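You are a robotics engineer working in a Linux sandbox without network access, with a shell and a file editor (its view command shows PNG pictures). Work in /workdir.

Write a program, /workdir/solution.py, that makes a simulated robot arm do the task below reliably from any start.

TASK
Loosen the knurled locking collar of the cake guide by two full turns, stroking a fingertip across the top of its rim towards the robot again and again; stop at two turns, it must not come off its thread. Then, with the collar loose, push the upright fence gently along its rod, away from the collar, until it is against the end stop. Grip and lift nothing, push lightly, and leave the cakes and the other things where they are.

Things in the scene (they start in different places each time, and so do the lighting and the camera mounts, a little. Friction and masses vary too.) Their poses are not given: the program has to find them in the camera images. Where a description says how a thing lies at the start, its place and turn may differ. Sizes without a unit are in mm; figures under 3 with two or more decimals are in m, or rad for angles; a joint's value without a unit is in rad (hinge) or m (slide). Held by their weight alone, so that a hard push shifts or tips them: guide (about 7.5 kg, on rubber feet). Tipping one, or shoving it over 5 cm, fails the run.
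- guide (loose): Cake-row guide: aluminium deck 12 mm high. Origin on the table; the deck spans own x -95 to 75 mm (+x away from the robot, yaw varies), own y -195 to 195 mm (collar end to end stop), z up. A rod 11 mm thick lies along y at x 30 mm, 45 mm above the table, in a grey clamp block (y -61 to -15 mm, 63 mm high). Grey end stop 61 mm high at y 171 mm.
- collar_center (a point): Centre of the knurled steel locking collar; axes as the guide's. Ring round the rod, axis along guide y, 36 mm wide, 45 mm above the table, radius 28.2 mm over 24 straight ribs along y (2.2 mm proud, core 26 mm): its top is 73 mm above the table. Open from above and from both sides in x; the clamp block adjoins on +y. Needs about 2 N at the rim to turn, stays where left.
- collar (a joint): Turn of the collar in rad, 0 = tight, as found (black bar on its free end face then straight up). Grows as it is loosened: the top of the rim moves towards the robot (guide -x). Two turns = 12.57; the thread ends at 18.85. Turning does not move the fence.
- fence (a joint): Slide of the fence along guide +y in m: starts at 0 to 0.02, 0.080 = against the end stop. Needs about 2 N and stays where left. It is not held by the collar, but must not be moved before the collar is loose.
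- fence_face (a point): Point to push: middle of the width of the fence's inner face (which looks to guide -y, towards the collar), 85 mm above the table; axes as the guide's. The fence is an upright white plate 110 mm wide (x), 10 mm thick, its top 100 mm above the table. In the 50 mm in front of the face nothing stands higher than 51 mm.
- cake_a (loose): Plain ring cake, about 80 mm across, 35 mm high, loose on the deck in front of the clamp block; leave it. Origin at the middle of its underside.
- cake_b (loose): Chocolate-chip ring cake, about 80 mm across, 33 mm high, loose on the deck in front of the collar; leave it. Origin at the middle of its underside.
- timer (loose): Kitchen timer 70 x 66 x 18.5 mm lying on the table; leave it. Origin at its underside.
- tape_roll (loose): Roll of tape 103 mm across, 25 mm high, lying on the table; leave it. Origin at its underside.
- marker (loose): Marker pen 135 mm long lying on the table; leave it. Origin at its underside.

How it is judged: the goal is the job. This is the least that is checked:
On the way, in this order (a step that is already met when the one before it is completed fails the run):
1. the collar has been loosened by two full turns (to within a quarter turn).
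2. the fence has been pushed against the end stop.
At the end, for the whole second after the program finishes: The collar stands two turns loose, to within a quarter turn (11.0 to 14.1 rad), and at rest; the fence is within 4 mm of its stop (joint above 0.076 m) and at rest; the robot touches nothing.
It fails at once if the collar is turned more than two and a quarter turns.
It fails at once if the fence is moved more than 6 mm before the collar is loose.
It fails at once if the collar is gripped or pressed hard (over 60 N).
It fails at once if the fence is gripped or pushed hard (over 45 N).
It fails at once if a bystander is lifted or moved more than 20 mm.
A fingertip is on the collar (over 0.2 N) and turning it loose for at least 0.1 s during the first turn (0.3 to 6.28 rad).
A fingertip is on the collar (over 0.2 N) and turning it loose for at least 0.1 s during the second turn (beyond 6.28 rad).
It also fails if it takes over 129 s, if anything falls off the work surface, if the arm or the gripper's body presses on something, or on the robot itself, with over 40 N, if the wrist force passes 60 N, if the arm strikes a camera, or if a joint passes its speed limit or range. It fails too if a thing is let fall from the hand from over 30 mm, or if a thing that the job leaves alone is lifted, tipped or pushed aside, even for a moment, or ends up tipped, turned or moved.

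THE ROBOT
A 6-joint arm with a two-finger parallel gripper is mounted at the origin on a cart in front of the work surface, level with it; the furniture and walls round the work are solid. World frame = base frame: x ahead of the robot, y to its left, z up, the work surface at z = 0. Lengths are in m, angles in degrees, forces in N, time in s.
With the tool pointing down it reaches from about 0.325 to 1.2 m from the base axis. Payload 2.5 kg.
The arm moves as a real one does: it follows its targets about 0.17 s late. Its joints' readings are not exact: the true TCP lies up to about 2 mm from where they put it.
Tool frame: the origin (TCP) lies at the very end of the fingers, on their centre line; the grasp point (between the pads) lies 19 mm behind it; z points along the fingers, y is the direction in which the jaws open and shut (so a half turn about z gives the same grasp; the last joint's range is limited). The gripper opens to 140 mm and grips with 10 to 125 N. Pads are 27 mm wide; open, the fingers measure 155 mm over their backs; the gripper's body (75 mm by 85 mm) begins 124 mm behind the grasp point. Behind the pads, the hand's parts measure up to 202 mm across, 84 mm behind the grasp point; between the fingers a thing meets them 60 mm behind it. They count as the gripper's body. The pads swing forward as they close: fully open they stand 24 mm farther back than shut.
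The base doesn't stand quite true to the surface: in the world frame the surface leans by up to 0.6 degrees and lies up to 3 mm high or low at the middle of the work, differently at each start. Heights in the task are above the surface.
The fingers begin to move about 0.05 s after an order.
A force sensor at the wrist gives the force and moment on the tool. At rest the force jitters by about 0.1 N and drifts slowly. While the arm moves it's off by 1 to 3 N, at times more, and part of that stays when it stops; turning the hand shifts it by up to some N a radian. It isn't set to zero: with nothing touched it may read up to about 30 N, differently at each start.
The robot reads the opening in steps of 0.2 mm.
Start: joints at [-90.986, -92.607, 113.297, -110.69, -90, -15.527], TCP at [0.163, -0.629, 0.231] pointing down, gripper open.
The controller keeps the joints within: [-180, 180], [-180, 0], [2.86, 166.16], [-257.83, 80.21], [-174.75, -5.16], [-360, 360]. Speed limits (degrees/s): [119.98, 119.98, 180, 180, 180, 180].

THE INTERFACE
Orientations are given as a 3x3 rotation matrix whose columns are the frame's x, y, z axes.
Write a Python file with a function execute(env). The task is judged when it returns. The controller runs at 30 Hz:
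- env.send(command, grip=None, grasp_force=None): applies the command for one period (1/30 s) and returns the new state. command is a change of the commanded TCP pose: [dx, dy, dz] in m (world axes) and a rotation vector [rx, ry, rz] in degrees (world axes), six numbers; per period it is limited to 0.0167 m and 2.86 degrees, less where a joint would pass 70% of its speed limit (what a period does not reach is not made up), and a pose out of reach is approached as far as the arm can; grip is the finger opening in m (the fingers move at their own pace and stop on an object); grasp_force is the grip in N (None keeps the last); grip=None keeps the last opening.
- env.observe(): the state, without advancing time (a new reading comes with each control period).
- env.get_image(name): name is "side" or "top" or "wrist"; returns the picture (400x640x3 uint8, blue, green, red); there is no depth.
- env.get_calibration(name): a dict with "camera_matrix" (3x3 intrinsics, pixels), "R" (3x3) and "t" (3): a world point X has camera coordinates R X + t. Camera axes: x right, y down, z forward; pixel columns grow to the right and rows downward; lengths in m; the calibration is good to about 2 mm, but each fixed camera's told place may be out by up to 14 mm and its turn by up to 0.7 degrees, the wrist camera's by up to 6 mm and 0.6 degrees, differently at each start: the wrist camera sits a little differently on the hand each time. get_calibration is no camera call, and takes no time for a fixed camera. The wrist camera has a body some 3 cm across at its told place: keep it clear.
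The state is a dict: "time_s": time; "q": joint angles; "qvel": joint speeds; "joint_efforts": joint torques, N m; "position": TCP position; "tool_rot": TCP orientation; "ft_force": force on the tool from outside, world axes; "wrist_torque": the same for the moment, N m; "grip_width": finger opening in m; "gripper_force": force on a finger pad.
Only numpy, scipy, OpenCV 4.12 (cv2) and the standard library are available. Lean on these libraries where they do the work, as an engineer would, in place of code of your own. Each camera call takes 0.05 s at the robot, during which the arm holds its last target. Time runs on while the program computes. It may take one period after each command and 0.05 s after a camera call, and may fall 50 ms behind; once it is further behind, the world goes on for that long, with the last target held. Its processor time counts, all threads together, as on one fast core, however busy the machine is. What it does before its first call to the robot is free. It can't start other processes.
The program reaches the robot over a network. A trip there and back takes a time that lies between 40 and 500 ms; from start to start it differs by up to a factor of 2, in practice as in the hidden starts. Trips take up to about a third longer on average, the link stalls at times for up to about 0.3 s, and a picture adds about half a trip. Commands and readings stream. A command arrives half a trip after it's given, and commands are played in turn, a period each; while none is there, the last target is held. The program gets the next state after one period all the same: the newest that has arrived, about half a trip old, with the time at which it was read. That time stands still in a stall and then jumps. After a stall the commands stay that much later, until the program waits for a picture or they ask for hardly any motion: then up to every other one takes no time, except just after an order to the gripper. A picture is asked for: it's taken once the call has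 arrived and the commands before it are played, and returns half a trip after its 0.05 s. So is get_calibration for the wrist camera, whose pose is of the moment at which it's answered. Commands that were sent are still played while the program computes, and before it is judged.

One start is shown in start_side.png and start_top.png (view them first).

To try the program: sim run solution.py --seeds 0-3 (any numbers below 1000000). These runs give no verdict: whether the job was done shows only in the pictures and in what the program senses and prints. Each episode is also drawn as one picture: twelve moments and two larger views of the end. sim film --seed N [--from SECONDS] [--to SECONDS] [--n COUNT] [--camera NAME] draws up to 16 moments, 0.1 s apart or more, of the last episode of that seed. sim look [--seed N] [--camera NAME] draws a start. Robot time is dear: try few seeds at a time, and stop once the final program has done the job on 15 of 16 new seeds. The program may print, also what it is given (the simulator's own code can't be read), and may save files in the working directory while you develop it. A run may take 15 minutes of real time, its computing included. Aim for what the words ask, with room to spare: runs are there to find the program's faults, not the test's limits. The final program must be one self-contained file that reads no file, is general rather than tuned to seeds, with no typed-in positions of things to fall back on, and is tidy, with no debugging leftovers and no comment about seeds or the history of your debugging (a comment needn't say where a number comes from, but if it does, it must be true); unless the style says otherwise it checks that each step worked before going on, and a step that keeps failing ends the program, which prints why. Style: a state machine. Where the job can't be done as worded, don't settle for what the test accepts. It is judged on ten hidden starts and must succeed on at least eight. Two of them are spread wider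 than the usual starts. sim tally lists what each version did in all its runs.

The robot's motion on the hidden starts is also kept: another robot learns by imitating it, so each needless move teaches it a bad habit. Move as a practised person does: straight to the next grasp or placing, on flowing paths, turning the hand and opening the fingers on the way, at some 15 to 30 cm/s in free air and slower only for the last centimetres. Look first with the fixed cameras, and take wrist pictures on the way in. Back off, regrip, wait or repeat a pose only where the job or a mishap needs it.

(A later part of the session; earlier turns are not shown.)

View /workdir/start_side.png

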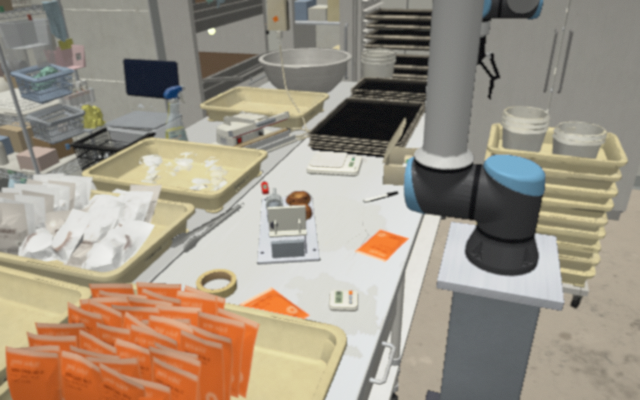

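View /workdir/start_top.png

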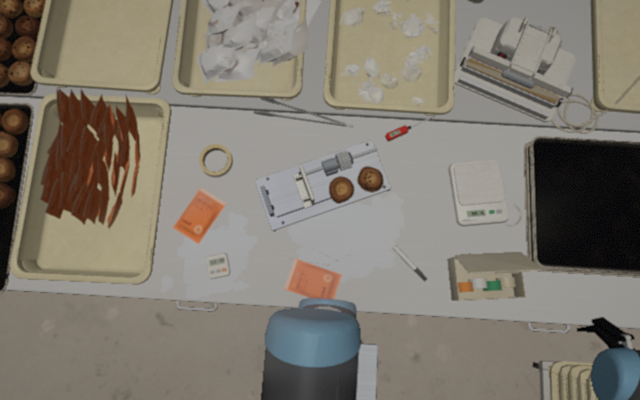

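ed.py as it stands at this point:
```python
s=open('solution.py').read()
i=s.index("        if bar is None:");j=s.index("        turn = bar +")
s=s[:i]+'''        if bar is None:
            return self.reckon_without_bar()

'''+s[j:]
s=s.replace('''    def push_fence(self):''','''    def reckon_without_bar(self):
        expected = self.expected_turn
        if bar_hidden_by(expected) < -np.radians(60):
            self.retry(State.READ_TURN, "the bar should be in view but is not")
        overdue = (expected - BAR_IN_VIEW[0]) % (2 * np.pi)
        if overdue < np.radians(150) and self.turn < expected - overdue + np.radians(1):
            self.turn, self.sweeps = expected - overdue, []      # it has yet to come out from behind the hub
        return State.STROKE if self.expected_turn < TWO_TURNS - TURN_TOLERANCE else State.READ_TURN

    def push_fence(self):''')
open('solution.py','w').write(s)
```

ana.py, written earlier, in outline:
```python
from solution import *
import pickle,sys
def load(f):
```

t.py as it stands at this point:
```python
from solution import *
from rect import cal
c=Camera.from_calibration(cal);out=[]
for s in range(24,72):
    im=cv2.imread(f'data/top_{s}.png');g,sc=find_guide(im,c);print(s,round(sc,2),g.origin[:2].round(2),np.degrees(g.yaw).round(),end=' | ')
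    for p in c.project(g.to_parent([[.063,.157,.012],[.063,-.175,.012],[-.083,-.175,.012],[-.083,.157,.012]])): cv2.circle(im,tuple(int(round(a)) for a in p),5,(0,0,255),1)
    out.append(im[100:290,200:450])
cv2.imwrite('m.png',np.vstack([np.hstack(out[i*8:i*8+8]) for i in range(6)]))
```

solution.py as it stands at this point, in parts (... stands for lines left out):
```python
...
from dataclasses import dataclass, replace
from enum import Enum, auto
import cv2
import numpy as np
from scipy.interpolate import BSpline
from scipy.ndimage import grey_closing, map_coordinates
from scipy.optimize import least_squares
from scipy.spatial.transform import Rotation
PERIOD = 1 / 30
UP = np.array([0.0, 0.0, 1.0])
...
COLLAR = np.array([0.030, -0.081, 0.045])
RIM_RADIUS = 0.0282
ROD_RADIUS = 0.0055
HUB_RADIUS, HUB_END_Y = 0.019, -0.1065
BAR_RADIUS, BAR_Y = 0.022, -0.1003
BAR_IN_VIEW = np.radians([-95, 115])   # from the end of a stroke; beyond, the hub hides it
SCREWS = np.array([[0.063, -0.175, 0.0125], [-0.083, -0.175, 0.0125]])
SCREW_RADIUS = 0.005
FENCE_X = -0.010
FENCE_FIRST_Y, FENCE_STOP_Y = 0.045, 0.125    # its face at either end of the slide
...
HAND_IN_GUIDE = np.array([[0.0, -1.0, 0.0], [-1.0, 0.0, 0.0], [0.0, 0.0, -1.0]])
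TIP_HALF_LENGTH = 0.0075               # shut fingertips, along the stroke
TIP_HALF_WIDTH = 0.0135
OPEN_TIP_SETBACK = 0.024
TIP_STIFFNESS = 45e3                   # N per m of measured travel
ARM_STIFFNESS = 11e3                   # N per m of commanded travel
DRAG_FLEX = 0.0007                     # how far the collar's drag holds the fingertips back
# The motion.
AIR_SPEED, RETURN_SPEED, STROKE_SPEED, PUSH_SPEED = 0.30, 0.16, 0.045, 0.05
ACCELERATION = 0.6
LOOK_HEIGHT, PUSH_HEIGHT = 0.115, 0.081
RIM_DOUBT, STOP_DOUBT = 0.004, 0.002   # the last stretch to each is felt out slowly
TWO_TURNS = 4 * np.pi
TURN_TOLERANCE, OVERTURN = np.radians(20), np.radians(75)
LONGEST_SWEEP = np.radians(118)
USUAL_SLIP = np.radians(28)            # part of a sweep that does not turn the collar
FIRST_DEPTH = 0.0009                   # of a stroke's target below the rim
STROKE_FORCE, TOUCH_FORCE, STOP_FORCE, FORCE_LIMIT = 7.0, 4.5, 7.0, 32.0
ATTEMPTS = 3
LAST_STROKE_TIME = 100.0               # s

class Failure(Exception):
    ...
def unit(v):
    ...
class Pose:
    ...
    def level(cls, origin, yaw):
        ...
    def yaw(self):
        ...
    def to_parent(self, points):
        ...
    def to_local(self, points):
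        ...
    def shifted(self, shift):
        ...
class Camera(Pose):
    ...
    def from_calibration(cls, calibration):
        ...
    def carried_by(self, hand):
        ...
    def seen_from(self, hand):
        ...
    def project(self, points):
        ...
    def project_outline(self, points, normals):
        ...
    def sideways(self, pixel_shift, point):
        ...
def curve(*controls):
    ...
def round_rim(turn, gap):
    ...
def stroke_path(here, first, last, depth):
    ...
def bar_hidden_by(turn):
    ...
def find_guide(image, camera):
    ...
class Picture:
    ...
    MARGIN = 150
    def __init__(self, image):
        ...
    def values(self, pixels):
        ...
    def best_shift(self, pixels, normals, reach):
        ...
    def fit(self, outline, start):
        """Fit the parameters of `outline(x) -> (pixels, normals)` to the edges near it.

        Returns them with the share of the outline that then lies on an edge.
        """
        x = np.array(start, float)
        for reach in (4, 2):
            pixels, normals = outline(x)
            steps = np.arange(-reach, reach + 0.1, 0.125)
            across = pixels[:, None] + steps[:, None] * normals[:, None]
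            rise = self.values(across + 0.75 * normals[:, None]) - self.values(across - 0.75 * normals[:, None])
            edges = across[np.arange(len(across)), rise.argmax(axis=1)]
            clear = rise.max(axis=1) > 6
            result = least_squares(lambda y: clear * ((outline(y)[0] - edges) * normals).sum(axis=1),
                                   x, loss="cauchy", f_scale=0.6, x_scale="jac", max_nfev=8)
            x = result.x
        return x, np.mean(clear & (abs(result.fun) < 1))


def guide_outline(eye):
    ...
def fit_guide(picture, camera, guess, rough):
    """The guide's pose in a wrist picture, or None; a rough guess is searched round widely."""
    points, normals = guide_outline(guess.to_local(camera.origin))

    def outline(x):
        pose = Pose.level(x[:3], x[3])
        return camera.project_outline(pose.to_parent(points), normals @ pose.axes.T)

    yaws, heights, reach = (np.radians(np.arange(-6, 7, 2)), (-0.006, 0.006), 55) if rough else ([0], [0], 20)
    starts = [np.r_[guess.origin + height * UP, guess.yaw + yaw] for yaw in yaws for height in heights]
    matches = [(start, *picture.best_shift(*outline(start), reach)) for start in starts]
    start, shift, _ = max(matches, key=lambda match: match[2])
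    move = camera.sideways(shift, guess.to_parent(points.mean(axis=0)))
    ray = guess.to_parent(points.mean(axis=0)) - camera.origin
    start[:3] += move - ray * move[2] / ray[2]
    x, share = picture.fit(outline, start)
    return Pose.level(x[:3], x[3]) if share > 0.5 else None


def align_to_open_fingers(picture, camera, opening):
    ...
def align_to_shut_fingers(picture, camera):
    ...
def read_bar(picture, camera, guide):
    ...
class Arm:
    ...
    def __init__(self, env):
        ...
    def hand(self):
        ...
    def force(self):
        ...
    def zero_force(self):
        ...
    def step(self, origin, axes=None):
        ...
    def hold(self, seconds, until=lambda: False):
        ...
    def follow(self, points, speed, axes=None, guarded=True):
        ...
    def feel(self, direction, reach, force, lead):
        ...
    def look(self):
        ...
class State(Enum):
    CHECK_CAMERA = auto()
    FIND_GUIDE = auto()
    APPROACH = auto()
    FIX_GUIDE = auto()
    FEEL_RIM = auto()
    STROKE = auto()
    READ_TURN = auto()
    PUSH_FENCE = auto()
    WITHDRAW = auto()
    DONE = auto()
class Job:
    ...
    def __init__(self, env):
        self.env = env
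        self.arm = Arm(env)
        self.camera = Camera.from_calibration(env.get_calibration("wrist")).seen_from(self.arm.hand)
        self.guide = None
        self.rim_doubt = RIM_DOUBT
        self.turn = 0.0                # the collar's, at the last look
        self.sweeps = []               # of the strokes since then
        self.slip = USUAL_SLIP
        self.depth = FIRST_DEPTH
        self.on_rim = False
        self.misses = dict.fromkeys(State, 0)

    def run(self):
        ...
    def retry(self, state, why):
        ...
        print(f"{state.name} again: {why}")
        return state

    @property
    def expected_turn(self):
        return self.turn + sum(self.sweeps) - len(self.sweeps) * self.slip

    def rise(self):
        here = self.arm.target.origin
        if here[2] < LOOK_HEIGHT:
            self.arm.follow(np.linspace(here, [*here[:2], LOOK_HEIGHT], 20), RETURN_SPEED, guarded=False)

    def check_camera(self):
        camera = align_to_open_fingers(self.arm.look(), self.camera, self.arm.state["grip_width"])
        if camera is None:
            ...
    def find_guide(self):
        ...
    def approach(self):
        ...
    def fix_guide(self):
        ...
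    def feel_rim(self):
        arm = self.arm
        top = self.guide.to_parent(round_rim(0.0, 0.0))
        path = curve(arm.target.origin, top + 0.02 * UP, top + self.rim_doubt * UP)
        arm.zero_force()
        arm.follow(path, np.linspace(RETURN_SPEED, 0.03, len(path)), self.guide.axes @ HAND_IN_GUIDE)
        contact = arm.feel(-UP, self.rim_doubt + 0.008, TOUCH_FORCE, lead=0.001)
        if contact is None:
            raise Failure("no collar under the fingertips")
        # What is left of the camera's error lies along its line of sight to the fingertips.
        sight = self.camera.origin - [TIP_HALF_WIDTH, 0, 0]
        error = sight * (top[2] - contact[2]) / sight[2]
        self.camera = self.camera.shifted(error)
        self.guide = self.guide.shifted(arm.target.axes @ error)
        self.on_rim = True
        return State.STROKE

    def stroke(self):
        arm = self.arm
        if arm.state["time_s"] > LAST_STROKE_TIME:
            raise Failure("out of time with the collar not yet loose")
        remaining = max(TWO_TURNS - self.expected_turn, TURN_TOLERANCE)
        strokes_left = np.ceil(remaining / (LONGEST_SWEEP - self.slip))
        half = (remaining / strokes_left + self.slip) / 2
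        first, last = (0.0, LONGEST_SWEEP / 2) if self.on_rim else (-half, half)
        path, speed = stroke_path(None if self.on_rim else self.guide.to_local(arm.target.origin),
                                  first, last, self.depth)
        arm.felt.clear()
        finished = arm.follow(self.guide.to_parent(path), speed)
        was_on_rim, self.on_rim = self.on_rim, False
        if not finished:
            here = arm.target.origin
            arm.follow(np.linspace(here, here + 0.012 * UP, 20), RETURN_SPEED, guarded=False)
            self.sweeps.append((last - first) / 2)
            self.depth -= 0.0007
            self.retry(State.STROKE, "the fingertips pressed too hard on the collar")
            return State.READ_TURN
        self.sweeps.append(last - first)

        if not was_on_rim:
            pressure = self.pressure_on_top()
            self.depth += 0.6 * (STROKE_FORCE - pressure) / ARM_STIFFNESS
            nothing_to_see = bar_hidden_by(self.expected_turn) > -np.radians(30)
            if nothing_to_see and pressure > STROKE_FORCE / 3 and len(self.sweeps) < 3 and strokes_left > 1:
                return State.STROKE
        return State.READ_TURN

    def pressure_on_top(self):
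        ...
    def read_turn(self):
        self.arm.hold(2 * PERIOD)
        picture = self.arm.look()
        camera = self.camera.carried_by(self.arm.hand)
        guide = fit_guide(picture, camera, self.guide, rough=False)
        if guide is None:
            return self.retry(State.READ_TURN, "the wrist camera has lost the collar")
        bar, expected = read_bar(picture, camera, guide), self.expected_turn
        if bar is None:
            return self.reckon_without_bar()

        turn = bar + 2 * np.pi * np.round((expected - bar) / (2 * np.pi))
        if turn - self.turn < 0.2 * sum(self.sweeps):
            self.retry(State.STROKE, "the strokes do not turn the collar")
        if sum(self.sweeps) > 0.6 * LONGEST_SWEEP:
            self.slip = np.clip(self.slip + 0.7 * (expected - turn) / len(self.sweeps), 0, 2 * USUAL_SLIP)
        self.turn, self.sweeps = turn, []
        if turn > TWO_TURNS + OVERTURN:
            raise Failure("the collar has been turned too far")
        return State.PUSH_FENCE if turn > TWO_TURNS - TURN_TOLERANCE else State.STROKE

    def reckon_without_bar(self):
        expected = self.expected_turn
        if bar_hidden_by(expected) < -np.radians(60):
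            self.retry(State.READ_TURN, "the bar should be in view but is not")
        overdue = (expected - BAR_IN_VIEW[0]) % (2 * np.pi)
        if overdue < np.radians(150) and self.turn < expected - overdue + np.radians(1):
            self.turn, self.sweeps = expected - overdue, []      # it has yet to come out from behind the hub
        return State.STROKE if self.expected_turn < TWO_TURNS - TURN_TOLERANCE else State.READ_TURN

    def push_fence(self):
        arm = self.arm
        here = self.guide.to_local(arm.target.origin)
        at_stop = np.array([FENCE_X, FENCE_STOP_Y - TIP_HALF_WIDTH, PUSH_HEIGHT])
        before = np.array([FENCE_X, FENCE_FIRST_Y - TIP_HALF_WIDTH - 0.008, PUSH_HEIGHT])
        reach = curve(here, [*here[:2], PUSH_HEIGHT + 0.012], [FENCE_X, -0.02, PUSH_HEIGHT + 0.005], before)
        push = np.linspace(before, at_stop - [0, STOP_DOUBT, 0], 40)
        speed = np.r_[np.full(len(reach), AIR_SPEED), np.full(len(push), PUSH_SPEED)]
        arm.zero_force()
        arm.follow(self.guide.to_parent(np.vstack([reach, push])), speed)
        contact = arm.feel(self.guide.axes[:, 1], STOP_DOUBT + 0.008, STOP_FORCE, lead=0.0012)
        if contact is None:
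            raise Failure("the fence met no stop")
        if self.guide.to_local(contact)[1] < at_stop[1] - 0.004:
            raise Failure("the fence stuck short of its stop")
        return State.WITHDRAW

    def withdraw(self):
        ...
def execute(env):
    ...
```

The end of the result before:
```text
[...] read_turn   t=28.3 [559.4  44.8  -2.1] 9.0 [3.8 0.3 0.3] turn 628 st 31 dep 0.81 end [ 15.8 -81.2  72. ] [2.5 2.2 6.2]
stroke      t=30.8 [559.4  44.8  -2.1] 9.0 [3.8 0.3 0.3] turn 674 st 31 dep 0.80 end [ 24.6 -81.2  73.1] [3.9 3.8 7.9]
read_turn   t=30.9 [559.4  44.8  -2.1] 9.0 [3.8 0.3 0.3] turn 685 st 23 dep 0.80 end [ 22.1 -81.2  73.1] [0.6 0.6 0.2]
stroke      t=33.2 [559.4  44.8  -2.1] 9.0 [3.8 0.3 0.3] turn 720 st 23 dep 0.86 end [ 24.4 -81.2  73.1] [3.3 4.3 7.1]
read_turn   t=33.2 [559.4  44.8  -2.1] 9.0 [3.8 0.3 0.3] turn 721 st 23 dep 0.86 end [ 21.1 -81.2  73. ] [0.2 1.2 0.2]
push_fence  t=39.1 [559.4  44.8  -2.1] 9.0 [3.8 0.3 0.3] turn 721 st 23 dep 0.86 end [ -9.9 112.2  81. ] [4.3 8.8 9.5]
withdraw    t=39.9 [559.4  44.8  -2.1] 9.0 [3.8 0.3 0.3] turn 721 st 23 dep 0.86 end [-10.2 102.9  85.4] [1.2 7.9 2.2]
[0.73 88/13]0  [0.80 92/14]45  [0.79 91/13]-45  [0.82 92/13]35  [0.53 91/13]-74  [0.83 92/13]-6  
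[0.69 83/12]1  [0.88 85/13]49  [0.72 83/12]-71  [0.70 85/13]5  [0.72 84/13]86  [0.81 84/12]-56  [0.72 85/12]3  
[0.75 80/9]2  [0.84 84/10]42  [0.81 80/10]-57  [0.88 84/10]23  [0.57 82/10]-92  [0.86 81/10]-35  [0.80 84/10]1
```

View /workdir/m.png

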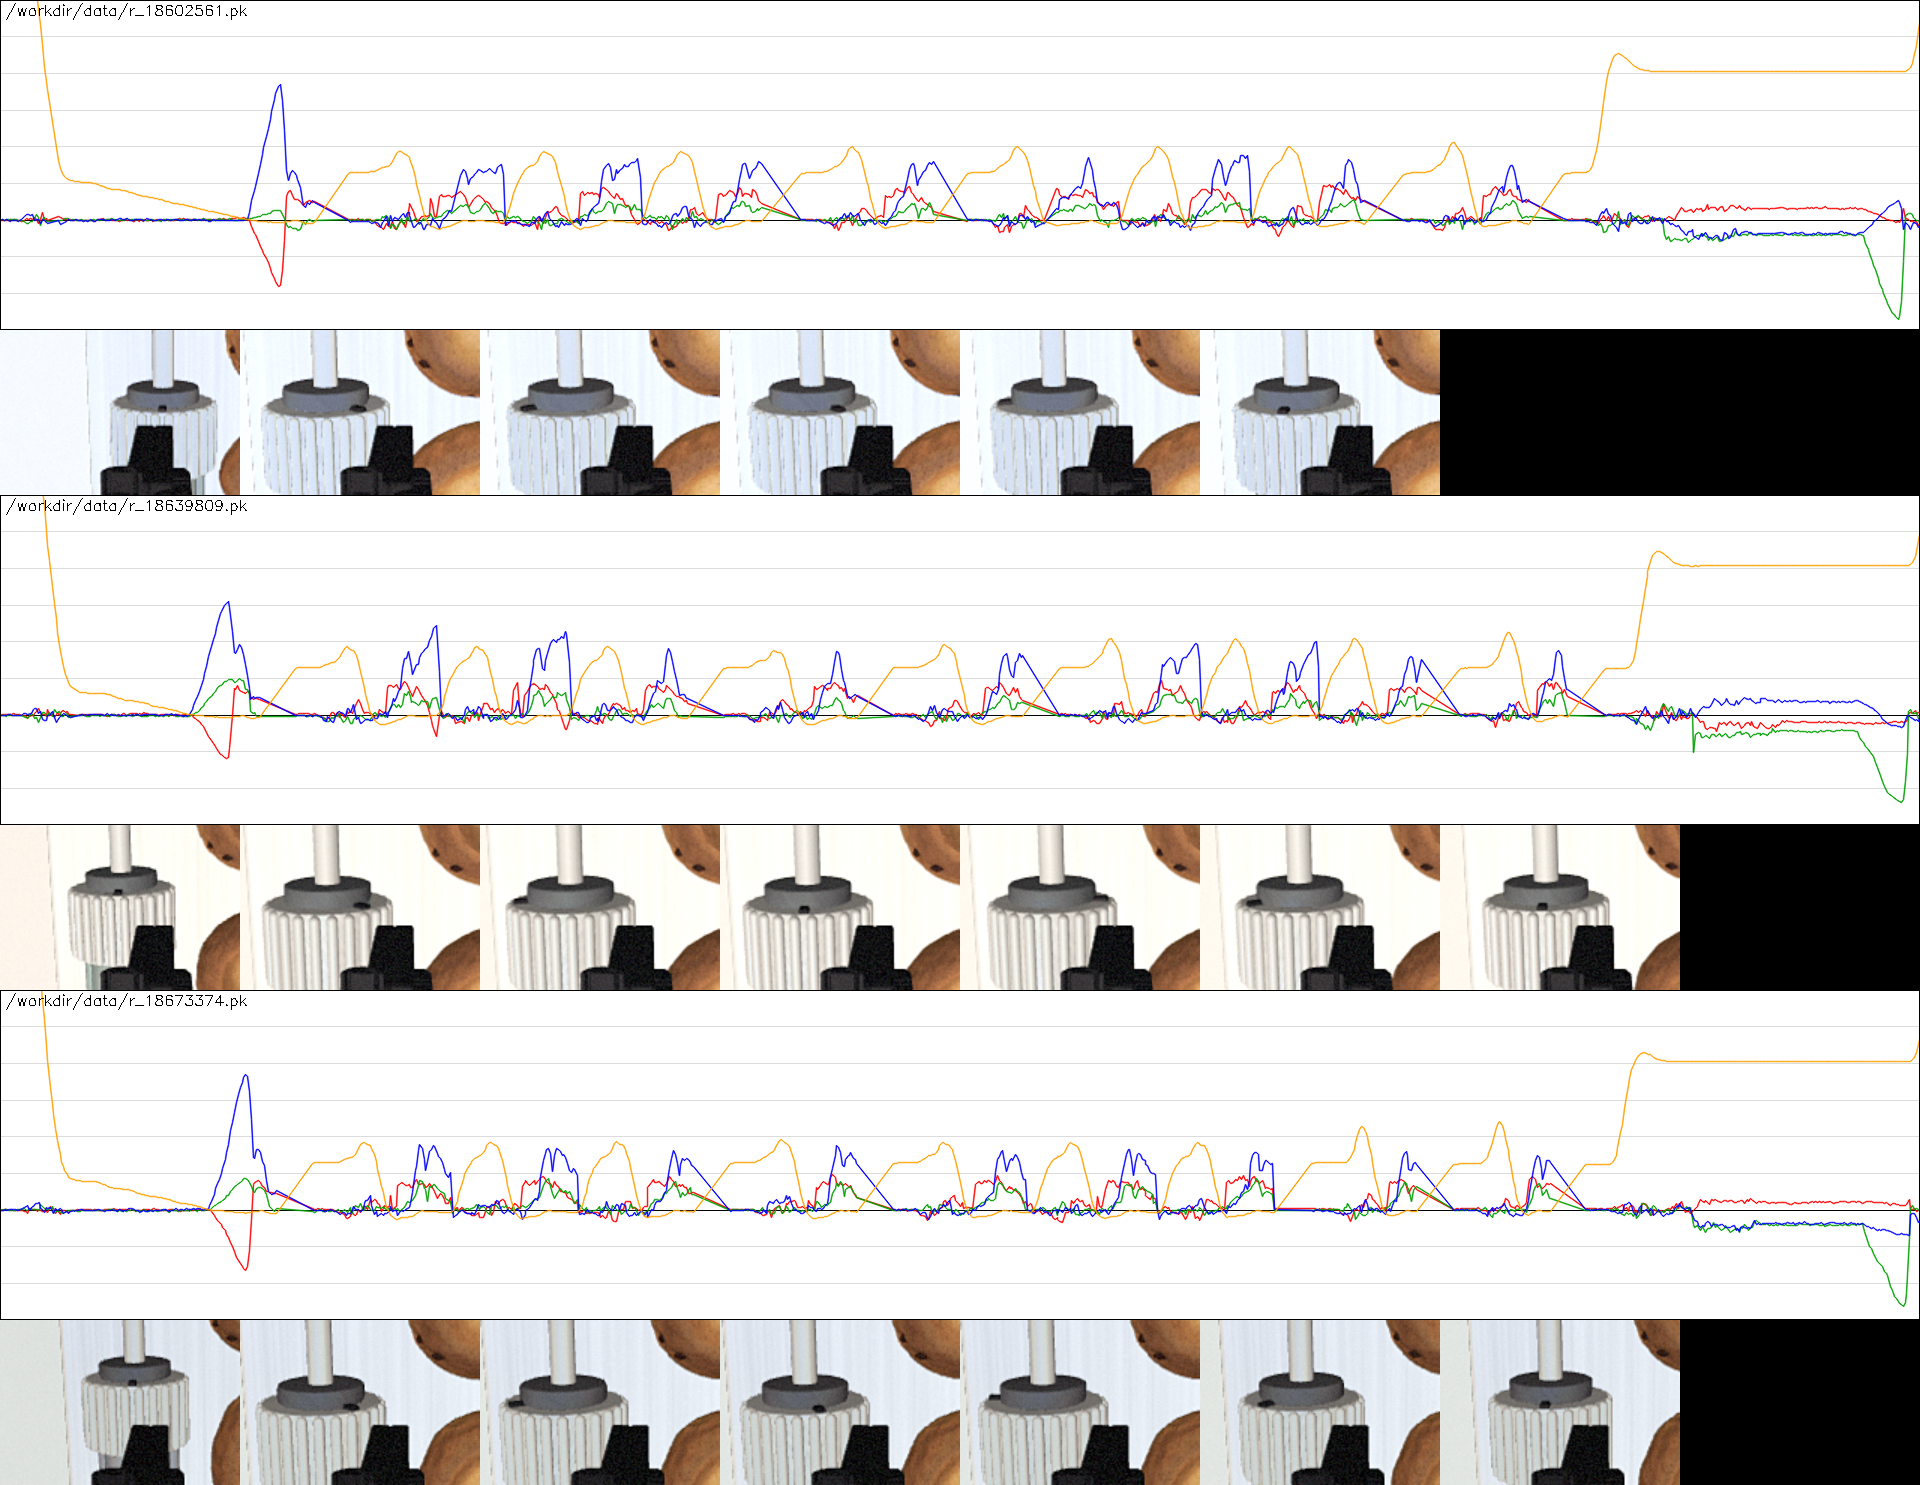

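```bash
cd /workdir; cat > ed.py <<'E'
s=open('solution.py').read()
def rep(a,b):
    global s
    assert s.count(a)==1,a
    s=s.replace(a,b)
rep("LONGEST_SWEEP = np.radians(118)","FULL_SWEEP, LONGEST_SWEEP = np.radians(118), np.radians(130)    # of the fingertips round the rim")
rep("np.ceil(remaining / (LONGEST_SWEEP - self.slip))","max(np.ceil(remaining / (FULL_SWEEP - self.slip) - 0.25), 1)")
rep("half = (remaining / strokes_left + self.slip) / 2","half = min(remaining / strokes_left + self.slip, LONGEST_SWEEP) / 2")
rep("(0.0, LONGEST_SWEEP / 2)","(0.0, FULL_SWEEP / 2)")
rep('''        if sum(self.sweeps) > 0.6 * LONGEST_SWEEP:
            self.slip = np.clip(self.slip + 0.7 * (expected - turn) / len(self.sweeps), 0, 2 * USUAL_SLIP)
        self.turn, self.sweeps = turn, []
''','''        if sum(self.sweeps) > 0.6 * FULL_SWEEP:
            self.slip = np.clip(self.slip + (expected - turn) / (len(self.sweeps) + 2), 0, 2 * USUAL_SLIP)
        self.turn, self.sweeps = turn, []
        print(f"Collar at {turn / (2 * np.pi):.2f} turns.")
''')
rep('''        if contact is None:
            raise Failure("the fence met no stop")
        if self.guide.to_local(contact)[1] < at_stop[1] - 0.004:
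            raise Failure("the fence stuck short of its stop")
''','''        if contact is None or self.guide.to_local(contact)[1] < at_stop[1] - 0.004:
            self.withdraw()
            raise Failure("the fence met no stop" if contact is None else "the fence stuck short of its stop")
''')
rep('''    move = camera.sideways(shift, guess.to_parent(points.mean(axis=0)))
    ray = guess.to_parent(points.mean(axis=0)) - camera.origin
    start[:3] += move - ray * move[2] / ray[2]
''','''    middle = guess.to_parent(points.mean(axis=0))
    move, ray = camera.sideways(shift, middle), middle - camera.origin
    start[:3] += move - ray * move[2] / ray[2]       # the same shift in the picture, but level
''')
rep('''        self.on_rim = False
        self.misses''','''        self.on_rim = False            # the first stroke starts where the rim was felt
        self.misses''')
rep('''            if nothing_to_see and pressure > STROKE_FORCE / 3 and len(self.sweeps) < 3 and strokes_left > 1:''','''            went_well = pressure > STROKE_FORCE / 3
            if went_well and nothing_to_see and len(self.sweeps) < 3 and strokes_left > 1:''')
rep('''    def reckon_without_bar(self):
''','''    def reckon_without_bar(self):
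        """The bar is not in the picture: stroke on, but never past two turns unseen."""
''')
rep('''    def rise(self):
''','''    def rise(self):
        """Get clear of the guide after a failure."""
''')
open('solution.py','w').write(s)
E
python3 ed.py; cat > t.py <<'E'
from ana import *
import glob
rng=np.random.default_rng(0)
for f in sorted(glob.glob('data/r_*.pk')):
  d=load(f);e=[e for e in d['ev'] if e[0]=='fix_guide'][0];g=Pose.level(e[3],e[4]);cam=Camera(e[5],*d['cam'][1:])
  n,im,s,i=d['pics'][1];c=cam.carried_by(Pose(s['position'],s['tool_rot']));errs=[]
  for k in range(40):
    im2=np.clip(im*rng.uniform(.55,1.3)+rng.normal(0,3,im.shape),0,255).astype(np.uint8)
    q=Pose.level(g.origin+rng.uniform(-1,1,3)*[.03,.03,.007],g.yaw+rng.uniform(-.09,.09))
    r=fit_guide(Picture(im2),c,q,True)
    errs.append([np.nan]*3 if r is None else (g.to_local(r.to_parent(COLLAR))-COLLAR)*1e3)
  errs=np.array(errs);print(f,'none',np.isnan(errs[:,0]).sum(),np.nanmax(abs(errs),0),np.nanstd(errs,0).round(2))
E
python3 t.py
```

```text
data/r_18364302.pk none 0 [0.1 0.1 0.2] [0.  0.  0.1]
data/r_18365523.pk none 0 [0.1 0.3 1.6] [0.  0.1 0.3]
data/r_18366192.pk none 0 [0.  0.2 1.3] [0.  0.  0.2]
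data/r_18602561.pk none 0 [0.1 0.1 0.2] [0.  0.  0.1]
data/r_18639809.pk none 0 [0.1 0.1 0.5] [0.  0.  0.1]
data/r_18673374.pk none 0 [0.1 0.  0.4] [0.  0.  0.1]
data/r_505207.pk none 0 [0.1 0.1 0.5] [0.  0.  0.1]
```

```bash
cd /workdir; sed -i 's/for reach in (4, 2):/for reach in (4, 3, 2):/' solution.py; python3 t.py; sed -n '1,62p;/^class Arm/,$p' solution.py; sim run solution.py --seeds 1000-1005
```

```text
data/r_18364302.pk none 0 [0.  0.  0.2] [0.  0.  0.1]
data/r_18365523.pk none 0 [0.1 0.1 0.2] [0.  0.  0.1]
data/r_18366192.pk none 0 [0.  0.  0.5] [0.  0.  0.1]
data/r_18602561.pk none 0 [0.1 0.  0.1] [0.  0.  0.1]
data/r_18639809.pk none 0 [0.1 0.1 0.5] [0.  0.  0.1]
data/r_18673374.pk none 0 [0.1 0.  0.4] [0.  0.  0.1]
data/r_505207.pk none 0 [0.1 0.1 0.3] [0.  0.  0.1]
"""Loosen the cake guide's collar by two turns, then push its fence to the end stop.

The top camera finds the guide and the wrist camera fixes its pose. The shut
fingertips feel for the top of the collar and stroke across it, following the
curve of the rim; the black bar counts the turn whenever it comes into view.
Then the fingertips slide the fence along until they feel the stop.

Lengths are in m, angles in rad and forces in N.
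"""
from dataclasses import dataclass, replace
from enum import Enum, auto

import cv2
import numpy as np
from scipy.interpolate import BSpline
from scipy.ndimage import grey_closing, map_coordinates
from scipy.optimize import least_squares
from scipy.spatial.transform import Rotation

PERIOD = 1 / 30
UP = np.array([0.0, 0.0, 1.0])

# The guide, in its own frame.
COLLAR = np.array([0.030, -0.081, 0.045])
RIM_RADIUS = 0.0282
ROD_RADIUS = 0.0055
HUB_RADIUS, HUB_END_Y = 0.019, -0.1065
BAR_RADIUS, BAR_Y = 0.022, -0.1003
BAR_IN_VIEW = np.radians([-95, 115])   # from the end of a stroke; beyond, the hub hides it
SCREWS = np.array([[0.063, -0.175, 0.0125], [-0.083, -0.175, 0.0125]])
SCREW_RADIUS = 0.005
FENCE_X = -0.010
FENCE_FIRST_Y, FENCE_STOP_Y = 0.045, 0.125    # its face at either end of the slide

# The hand points down, jaws along the guide's x, camera on the side of the bar.
HAND_IN_GUIDE = np.array([[0.0, -1.0, 0.0], [-1.0, 0.0, 0.0], [0.0, 0.0, -1.0]])
TIP_HALF_LENGTH = 0.0075               # shut fingertips, along the stroke
TIP_HALF_WIDTH = 0.0135
OPEN_TIP_SETBACK = 0.024
TIP_STIFFNESS = 45e3                   # N per m of measured travel
ARM_STIFFNESS = 11e3                   # N per m of commanded travel
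DRAG_FLEX = 0.0007                     # how far the collar's drag holds the fingertips back

# The motion.
AIR_SPEED, RETURN_SPEED, STROKE_SPEED, PUSH_SPEED = 0.30, 0.16, 0.045, 0.05
ACCELERATION = 0.6
LOOK_HEIGHT, PUSH_HEIGHT = 0.115, 0.081
RIM_DOUBT, STOP_DOUBT = 0.004, 0.002   # the last stretch to each is felt out slowly
TWO_TURNS = 4 * np.pi
TURN_TOLERANCE, OVERTURN = np.radians(20), np.radians(75)
FULL_SWEEP, LONGEST_SWEEP = np.radians(118), np.radians(130)    # of the fingertips round the rim
USUAL_SLIP = np.radians(28)            # part of a sweep that does not turn the collar
FIRST_DEPTH = 0.0009                   # of a stroke's target below the rim
STROKE_FORCE, TOUCH_FORCE, STOP_FORCE, FORCE_LIMIT = 7.0, 4.5, 7.0, 32.0
ATTEMPTS = 3
LAST_STROKE_TIME = 100.0               # s


class Failure(Exception):
    """A step cannot be done; the message says why."""


class Arm:
    """Streams TCP targets to the robot and keeps its newest reading."""

    def __init__(self, env):
        self.env = env
        self.state = env.observe()
        self.target = self.hand
        self.felt = []                 # measured (position, force), one for each period
        self.zero_force()

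    @property
    def hand(self):
        return Pose(np.array(self.state["position"]), np.array(self.state["tool_rot"]))

    @property
    def force(self):
        return self.state["ft_force"] - self.force_zero

    def zero_force(self):
        self.force_zero = np.array(self.state["ft_force"])

    def step(self, origin, axes=None):
        axes = self.target.axes if axes is None else axes
        turn = Rotation.from_matrix(axes @ self.target.axes.T).as_rotvec(degrees=True)
        self.state = self.env.send(np.r_[origin - self.target.origin, turn], grip=0.0, grasp_force=30)
        self.target = Pose(origin, axes)
        self.felt.append((self.hand.origin, self.force))

    def hold(self, seconds, until=lambda: False):
        for _ in range(round(seconds / PERIOD)):
            if until():
                break
            self.step(self.target.origin)

    def follow(self, points, speed, axes=None, guarded=True):
        """Run along points at up to `speed` (one for each, or for all), turning to `axes` on the way.

        A guarded move is cut short by a hard contact. Returns whether it ran to the end.
        """
        points = np.vstack([self.target.origin, points])
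        lengths = np.linalg.norm(np.diff(points, axis=0), axis=1) + 1e-9
        distance = np.r_[0, np.cumsum(lengths)]
        limits = np.r_[0, np.broadcast_to(speed, lengths.shape)[:-1], 0]
        speeds = np.sqrt(np.min(limits ** 2 + 2 * ACCELERATION * abs(distance[:, None] - distance), axis=1))
        times = np.r_[0, np.cumsum(2 * lengths / (speeds[1:] + speeds[:-1] + 1e-6))]
        first = self.target.axes
        turn = np.zeros(3) if axes is None else Rotation.from_matrix(axes @ first.T).as_rotvec()

        for time in np.linspace(0, times[-1], int(times[-1] / PERIOD) + 2)[1:]:
            share = np.interp(time, times, distance) / distance[-1]
            self.step(np.array([np.interp(time, times, column) for column in points.T]),
                      Rotation.from_rotvec(share * turn).as_matrix() @ first)
            if guarded and np.linalg.norm(self.force) > FORCE_LIMIT:
                return False
        return True

    def feel(self, direction, reach, force, lead):
        """Creep along `direction` until `force` resists; returns where the contact began, or None.

        The target keeps only about `lead` ahead of the last measured
        position, which bounds the force however late the readings come.
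        """
        start, deadline = self.target.origin, self.state["time_s"] + 20
        while self.state["time_s"] < deadline and (self.hand.origin - start) @ direction < reach:
            resistance = -self.force @ direction
            ahead = (self.target.origin - self.hand.origin) @ direction
            # Readings left over from a fast move are rougher.
            if resistance > (force if ahead < 1.5 * lead else 2 * force):
                return self.hand.origin - direction * resistance / TIP_STIFFNESS
            self.step(self.target.origin + direction * np.clip(lead - ahead, lead / 150, lead / 8))
        return None

    def look(self):
        image = self.env.get_image("wrist")
        self.state = self.env.observe()
        return Picture(image)


# ----------------------------------------------------------- state machine

class State(Enum):
    CHECK_CAMERA = auto()
    FIND_GUIDE = auto()
    APPROACH = auto()
    FIX_GUIDE = auto()
    FEEL_RIM = auto()
    STROKE = auto()
    READ_TURN = auto()
    PUSH_FENCE = auto()
    WITHDRAW = auto()
    DONE = auto()


class Job:
    """One method for each state; each checks its work and returns the next state."""

    def __init__(self, env):
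        self.env = env
        self.arm = Arm(env)
        self.camera = Camera.from_calibration(env.get_calibration("wrist")).seen_from(self.arm.hand)
        self.guide = None
        self.rim_doubt = RIM_DOUBT
        self.turn = 0.0                # the collar's, at the last look
        self.sweeps = []               # of the strokes since then
        self.slip = USUAL_SLIP
        self.depth = FIRST_DEPTH
        self.on_rim = False            # the first stroke starts where the rim was felt
        self.misses = dict.fromkeys(State, 0)

    def run(self):
        actions = {State.CHECK_CAMERA: self.check_camera, State.FIND_GUIDE: self.find_guide,
                   State.APPROACH: self.approach, State.FIX_GUIDE: self.fix_guide,
                   State.FEEL_RIM: self.feel_rim, State.STROKE: self.stroke, State.READ_TURN: self.read_turn,
                   State.PUSH_FENCE: self.push_fence, State.WITHDRAW: self.withdraw}
        state = State.CHECK_CAMERA
        try:
            while state is not State.DONE:
                state = actions[state]()
            print(f"Done: collar {self.turn / (2 * np.pi):.2f} turns loose, fence against its stop.")
        except Failure as failure:
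            print(f"Stopped in {state.name}: {failure}")
            self.rise()

    def retry(self, state, why):
        """Count a miss and return the state to try again; too many end the job."""
        self.misses[state] += 1
        if self.misses[state] >= ATTEMPTS:
            raise Failure(why)
        print(f"{state.name} again: {why}")
        return state

    @property
    def expected_turn(self):
        return self.turn + sum(self.sweeps) - len(self.sweeps) * self.slip

    def rise(self):
        """Get clear of the guide after a failure."""
        here = self.arm.target.origin
        if here[2] < LOOK_HEIGHT:
            self.arm.follow(np.linspace(here, [*here[:2], LOOK_HEIGHT], 20), RETURN_SPEED, guarded=False)

    def check_camera(self):
        camera = align_to_open_fingers(self.arm.look(), self.camera, self.arm.state["grip_width"])
        if camera is None:
            print("The open fingers are not clear in the wrist picture: feeling for the rim from higher up.")
            self.rim_doubt = 2.5 * RIM_DOUBT
        else:
            self.camera = camera
        return State.FIND_GUIDE

    def find_guide(self):
        camera = Camera.from_calibration(self.env.get_calibration("top"))
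        self.guide, score = find_guide(self.env.get_image("top"), camera)
        if score < 0.45:
            return self.retry(State.FIND_GUIDE, "the top camera shows no guide")
        return State.APPROACH

    def approach(self):
        here = self.arm.target.origin
        goal = self.guide.to_parent([*COLLAR[:2], LOOK_HEIGHT])
        bend = [*(0.15 * here[:2] + 0.85 * goal[:2]), here[2]]
        if not self.arm.follow(curve(here, bend, goal), AIR_SPEED, self.guide.axes @ HAND_IN_GUIDE):
            raise Failure("the hand met something on its way to the collar")
        return State.FIX_GUIDE

    def fix_guide(self):
        self.arm.hold(0.3)
        picture = self.arm.look()
        camera = align_to_shut_fingers(picture, self.camera)
        guide = camera and fit_guide(picture, camera.carried_by(self.arm.hand), self.guide, rough=True)
        if guide is None:
            return self.retry(State.FIX_GUIDE, "the wrist camera shows no collar or no fingertips")
        self.camera, self.guide = camera, guide
        return State.FEEL_RIM

    def feel_rim(self):
        arm = self.arm
        top = self.guide.to_parent(round_rim(0.0, 0.0))
        path = curve(arm.target.origin, top + 0.02 * UP, top + self.rim_doubt * UP)
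        arm.zero_force()
        arm.follow(path, np.linspace(RETURN_SPEED, 0.03, len(path)), self.guide.axes @ HAND_IN_GUIDE)
        contact = arm.feel(-UP, self.rim_doubt + 0.008, TOUCH_FORCE, lead=0.001)
        if contact is None:
            raise Failure("no collar under the fingertips")
        # What is left of the camera's error lies along its line of sight to the fingertips.
        sight = self.camera.origin - [TIP_HALF_WIDTH, 0, 0]
        error = sight * (top[2] - contact[2]) / sight[2]
        self.camera = self.camera.shifted(error)
        self.guide = self.guide.shifted(arm.target.axes @ error)
        self.on_rim = True
        return State.STROKE

    def stroke(self):
        arm = self.arm
        if arm.state["time_s"] > LAST_STROKE_TIME:
            raise Failure("out of time with the collar not yet loose")
        remaining = max(TWO_TURNS - self.expected_turn, TURN_TOLERANCE)
        strokes_left = max(np.ceil(remaining / (FULL_SWEEP - self.slip) - 0.25), 1)
        half = min(remaining / strokes_left + self.slip, LONGEST_SWEEP) / 2
        first, last = (0.0, FULL_SWEEP / 2) if self.on_rim else (-half, half)
        path, speed = stroke_path(None if self.on_rim else self.guide.to_local(arm.target.origin),
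                                  first, last, self.depth)
        arm.felt.clear()
        finished = arm.follow(self.guide.to_parent(path), speed)
        was_on_rim, self.on_rim = self.on_rim, False
        if not finished:
            here = arm.target.origin
            arm.follow(np.linspace(here, here + 0.012 * UP, 20), RETURN_SPEED, guarded=False)
            self.sweeps.append((last - first) / 2)
            self.depth -= 0.0007
            self.retry(State.STROKE, "the fingertips pressed too hard on the collar")
            return State.READ_TURN
        self.sweeps.append(last - first)

        if not was_on_rim:
            pressure = self.pressure_on_top()
            self.depth += 0.6 * (STROKE_FORCE - pressure) / ARM_STIFFNESS
            nothing_to_see = bar_hidden_by(self.expected_turn) > -np.radians(30)
            went_well = pressure > STROKE_FORCE / 3
            if went_well and nothing_to_see and len(self.sweeps) < 3 and strokes_left > 1:
                return State.STROKE
        return State.READ_TURN

    def pressure_on_top(self):
        """The force with which the last stroke crossed the top of the rim."""
        top = self.guide.shifted(self.guide.axes @ round_rim(0.0, 0.0))
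        self.arm.hold(0.6, until=lambda: top.to_local(self.arm.hand.origin)[0] < -0.005)
        places, forces = np.array(self.arm.felt).transpose(1, 0, 2)
        x, _, z = top.to_local(places).T
        on_top = (abs(x) < 0.005) & (z < 0.002) & (np.arange(len(x)) > x.argmax())
        return np.median(forces[on_top, 2]) if on_top.any() else STROKE_FORCE

    def read_turn(self):
        self.arm.hold(2 * PERIOD)
        picture = self.arm.look()
        camera = self.camera.carried_by(self.arm.hand)
        guide = fit_guide(picture, camera, self.guide, rough=False)
        if guide is None:
            return self.retry(State.READ_TURN, "the wrist camera has lost the collar")
        bar, expected = read_bar(picture, camera, guide), self.expected_turn
        if bar is None:
            return self.reckon_without_bar()

        turn = bar + 2 * np.pi * np.round((expected - bar) / (2 * np.pi))
        if turn - self.turn < 0.2 * sum(self.sweeps):
            self.retry(State.STROKE, "the strokes do not turn the collar")
        if sum(self.sweeps) > 0.6 * FULL_SWEEP:
            self.slip = np.clip(self.slip + (expected - turn) / (len(self.sweeps) + 2), 0, 2 * USUAL_SLIP)
        self.turn, self.sweeps = turn, []
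        print(f"Collar at {turn / (2 * np.pi):.2f} turns.")
        if turn > TWO_TURNS + OVERTURN:
            raise Failure("the collar has been turned too far")
        return State.PUSH_FENCE if turn > TWO_TURNS - TURN_TOLERANCE else State.STROKE

    def reckon_without_bar(self):
        """The bar is not in the picture: stroke on, but never past two turns unseen."""
        expected = self.expected_turn
        if bar_hidden_by(expected) < -np.radians(60):
            self.retry(State.READ_TURN, "the bar should be in view but is not")
        overdue = (expected - BAR_IN_VIEW[0]) % (2 * np.pi)
        if overdue < np.radians(150) and self.turn < expected - overdue + np.radians(1):
            self.turn, self.sweeps = expected - overdue, []      # it has yet to come out from behind the hub
        return State.STROKE if self.expected_turn < TWO_TURNS - TURN_TOLERANCE else State.READ_TURN

    def push_fence(self):
        arm = self.arm
        here = self.guide.to_local(arm.target.origin)
        at_stop = np.array([FENCE_X, FENCE_STOP_Y - TIP_HALF_WIDTH, PUSH_HEIGHT])
        before = np.array([FENCE_X, FENCE_FIRST_Y - TIP_HALF_WIDTH - 0.008, PUSH_HEIGHT])
        reach = curve(here, [*here[:2], PUSH_HEIGHT + 0.012], [FENCE_X, -0.02, PUSH_HEIGHT + 0.005], before)
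        push = np.linspace(before, at_stop - [0, STOP_DOUBT, 0], 40)
        speed = np.r_[np.full(len(reach), AIR_SPEED), np.full(len(push), PUSH_SPEED)]
        arm.zero_force()
        arm.follow(self.guide.to_parent(np.vstack([reach, push])), speed)
        contact = arm.feel(self.guide.axes[:, 1], STOP_DOUBT + 0.008, STOP_FORCE, lead=0.0012)
        if contact is None or self.guide.to_local(contact)[1] < at_stop[1] - 0.004:
            self.withdraw()
            raise Failure("the fence met no stop" if contact is None else "the fence stuck short of its stop")
        return State.WITHDRAW

    def withdraw(self):
        here, along = self.arm.target.origin, self.guide.axes[:, 1]
        path = curve(here, here - 0.025 * along, here - 0.035 * along + 0.06 * UP)
        self.arm.follow(path, RETURN_SPEED, guarded=False)
        return State.DONE


def execute(env):
    Job(env).run()
seed 1000: ran (43.64 s, 0.08 s of it while the program computed)
  peaks (forces smoothed over 0.04 s; joint_speed as a share of its limit): {'wrist_N': 17.36, 'joint_speed': 0.27}
  printed:
    Collar at 0.12 turns.
    Collar at 0.84 turns.
    Collar at 1.03 turns.
    Collar at 1.75 turns.
    Collar at 2.00 turns.
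    Done: collar 2.00 turns loose, fence against its stop.
seed 1001: ran (37.56 s, 0.08 s of it while the program computed)
  peaks (forces smoothed over 0.04 s; joint_speed as a share of its limit): {'wrist_N': 16.12, 'joint_speed': 0.26}
  printed:
    Collar at 0.13 turns.
    Collar at 0.78 turns.
    Collar at 1.01 turns.
    Collar at 1.20 turns.
    Collar at 1.81 turns.
    Collar at 2.02 turns.
    Done: collar 2.02 turns loose, fence against its stop.
seed 1002: ran (35.79 s, 0.09 s of it while the program computed)
  peaks (forces smoothed over 0.04 s; joint_speed as a share of its limit): {'wrist_N': 18.91, 'joint_speed': 0.29}
  printed:
    Collar at 0.13 turns.
    Collar at 0.82 turns.
    Collar at 1.07 turns.
    Collar at 1.78 turns.
    Collar at 1.99 turns.
    Done: collar 1.99 turns loose, fence against its stop.
seed 1003: ran (40.28 s, 0.09 s of it while the program computed)
  peaks (forces smoothed over 0.04 s; joint_speed as a share of its limit): {'wrist_N': 17.11, 'joint_speed': 0.27}
  printed:
    The open fingers are not clear in the wrist picture: feeling for the rim from higher up.
    Collar at 0.13 turns.
    Collar at 0.83 turns.
    Collar at 1.04 turns.
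    Collar at 1.75 turns.
    Collar at 2.01 turns.
    Done: collar 2.01 turns loose, fence against its stop.
seed 1004: ran (41.85 s, 0.08 s of it while the program computed)
  peaks (forces smoothed over 0.04 s; joint_speed as a share of its limit): {'wrist_N': 15.67, 'joint_speed': 0.25}
  printed:
    The open fingers are not clear in the wrist picture: feeling for the rim from higher up.
    Collar at 0.12 turns.
    Collar at 0.83 turns.
    Collar at 1.04 turns.
    Collar at 1.75 turns.
    Collar at 1.96 turns.
    Done: collar 1.96 turns loose, fence against its stop.
seed 1005: ran (41.05 s, 0.08 s of it while the program computed)
  peaks (forces smoothed over 0.04 s; joint_speed as a share of its limit): {'wrist_N': 15.81, 'joint_speed': 0.27}
  printed:
    Collar at 0.13 turns.
    Collar at 0.83 turns.
    Collar at 1.07 turns.
    Collar at 1.83 turns.
    Collar at 2.00 turns.
    Done: collar 2.00 turns loose, fence against its stop.
seed 1000 drawn, picture: /workdir/pics/film_15_1000.png
seed 1001 drawn, picture: /workdir/pics/film_15_1001.png
seed 1002 drawn, picture: /workdir/pics/film_15_1002.png
seed 1003 drawn, picture: /workdir/pics/film_15_1003.png
seed 1004 drawn, picture: /workdir/pics/film_15_1004.png
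seed 1005 drawn, picture: /workdir/pics/film_15_1005.png
6 run
```

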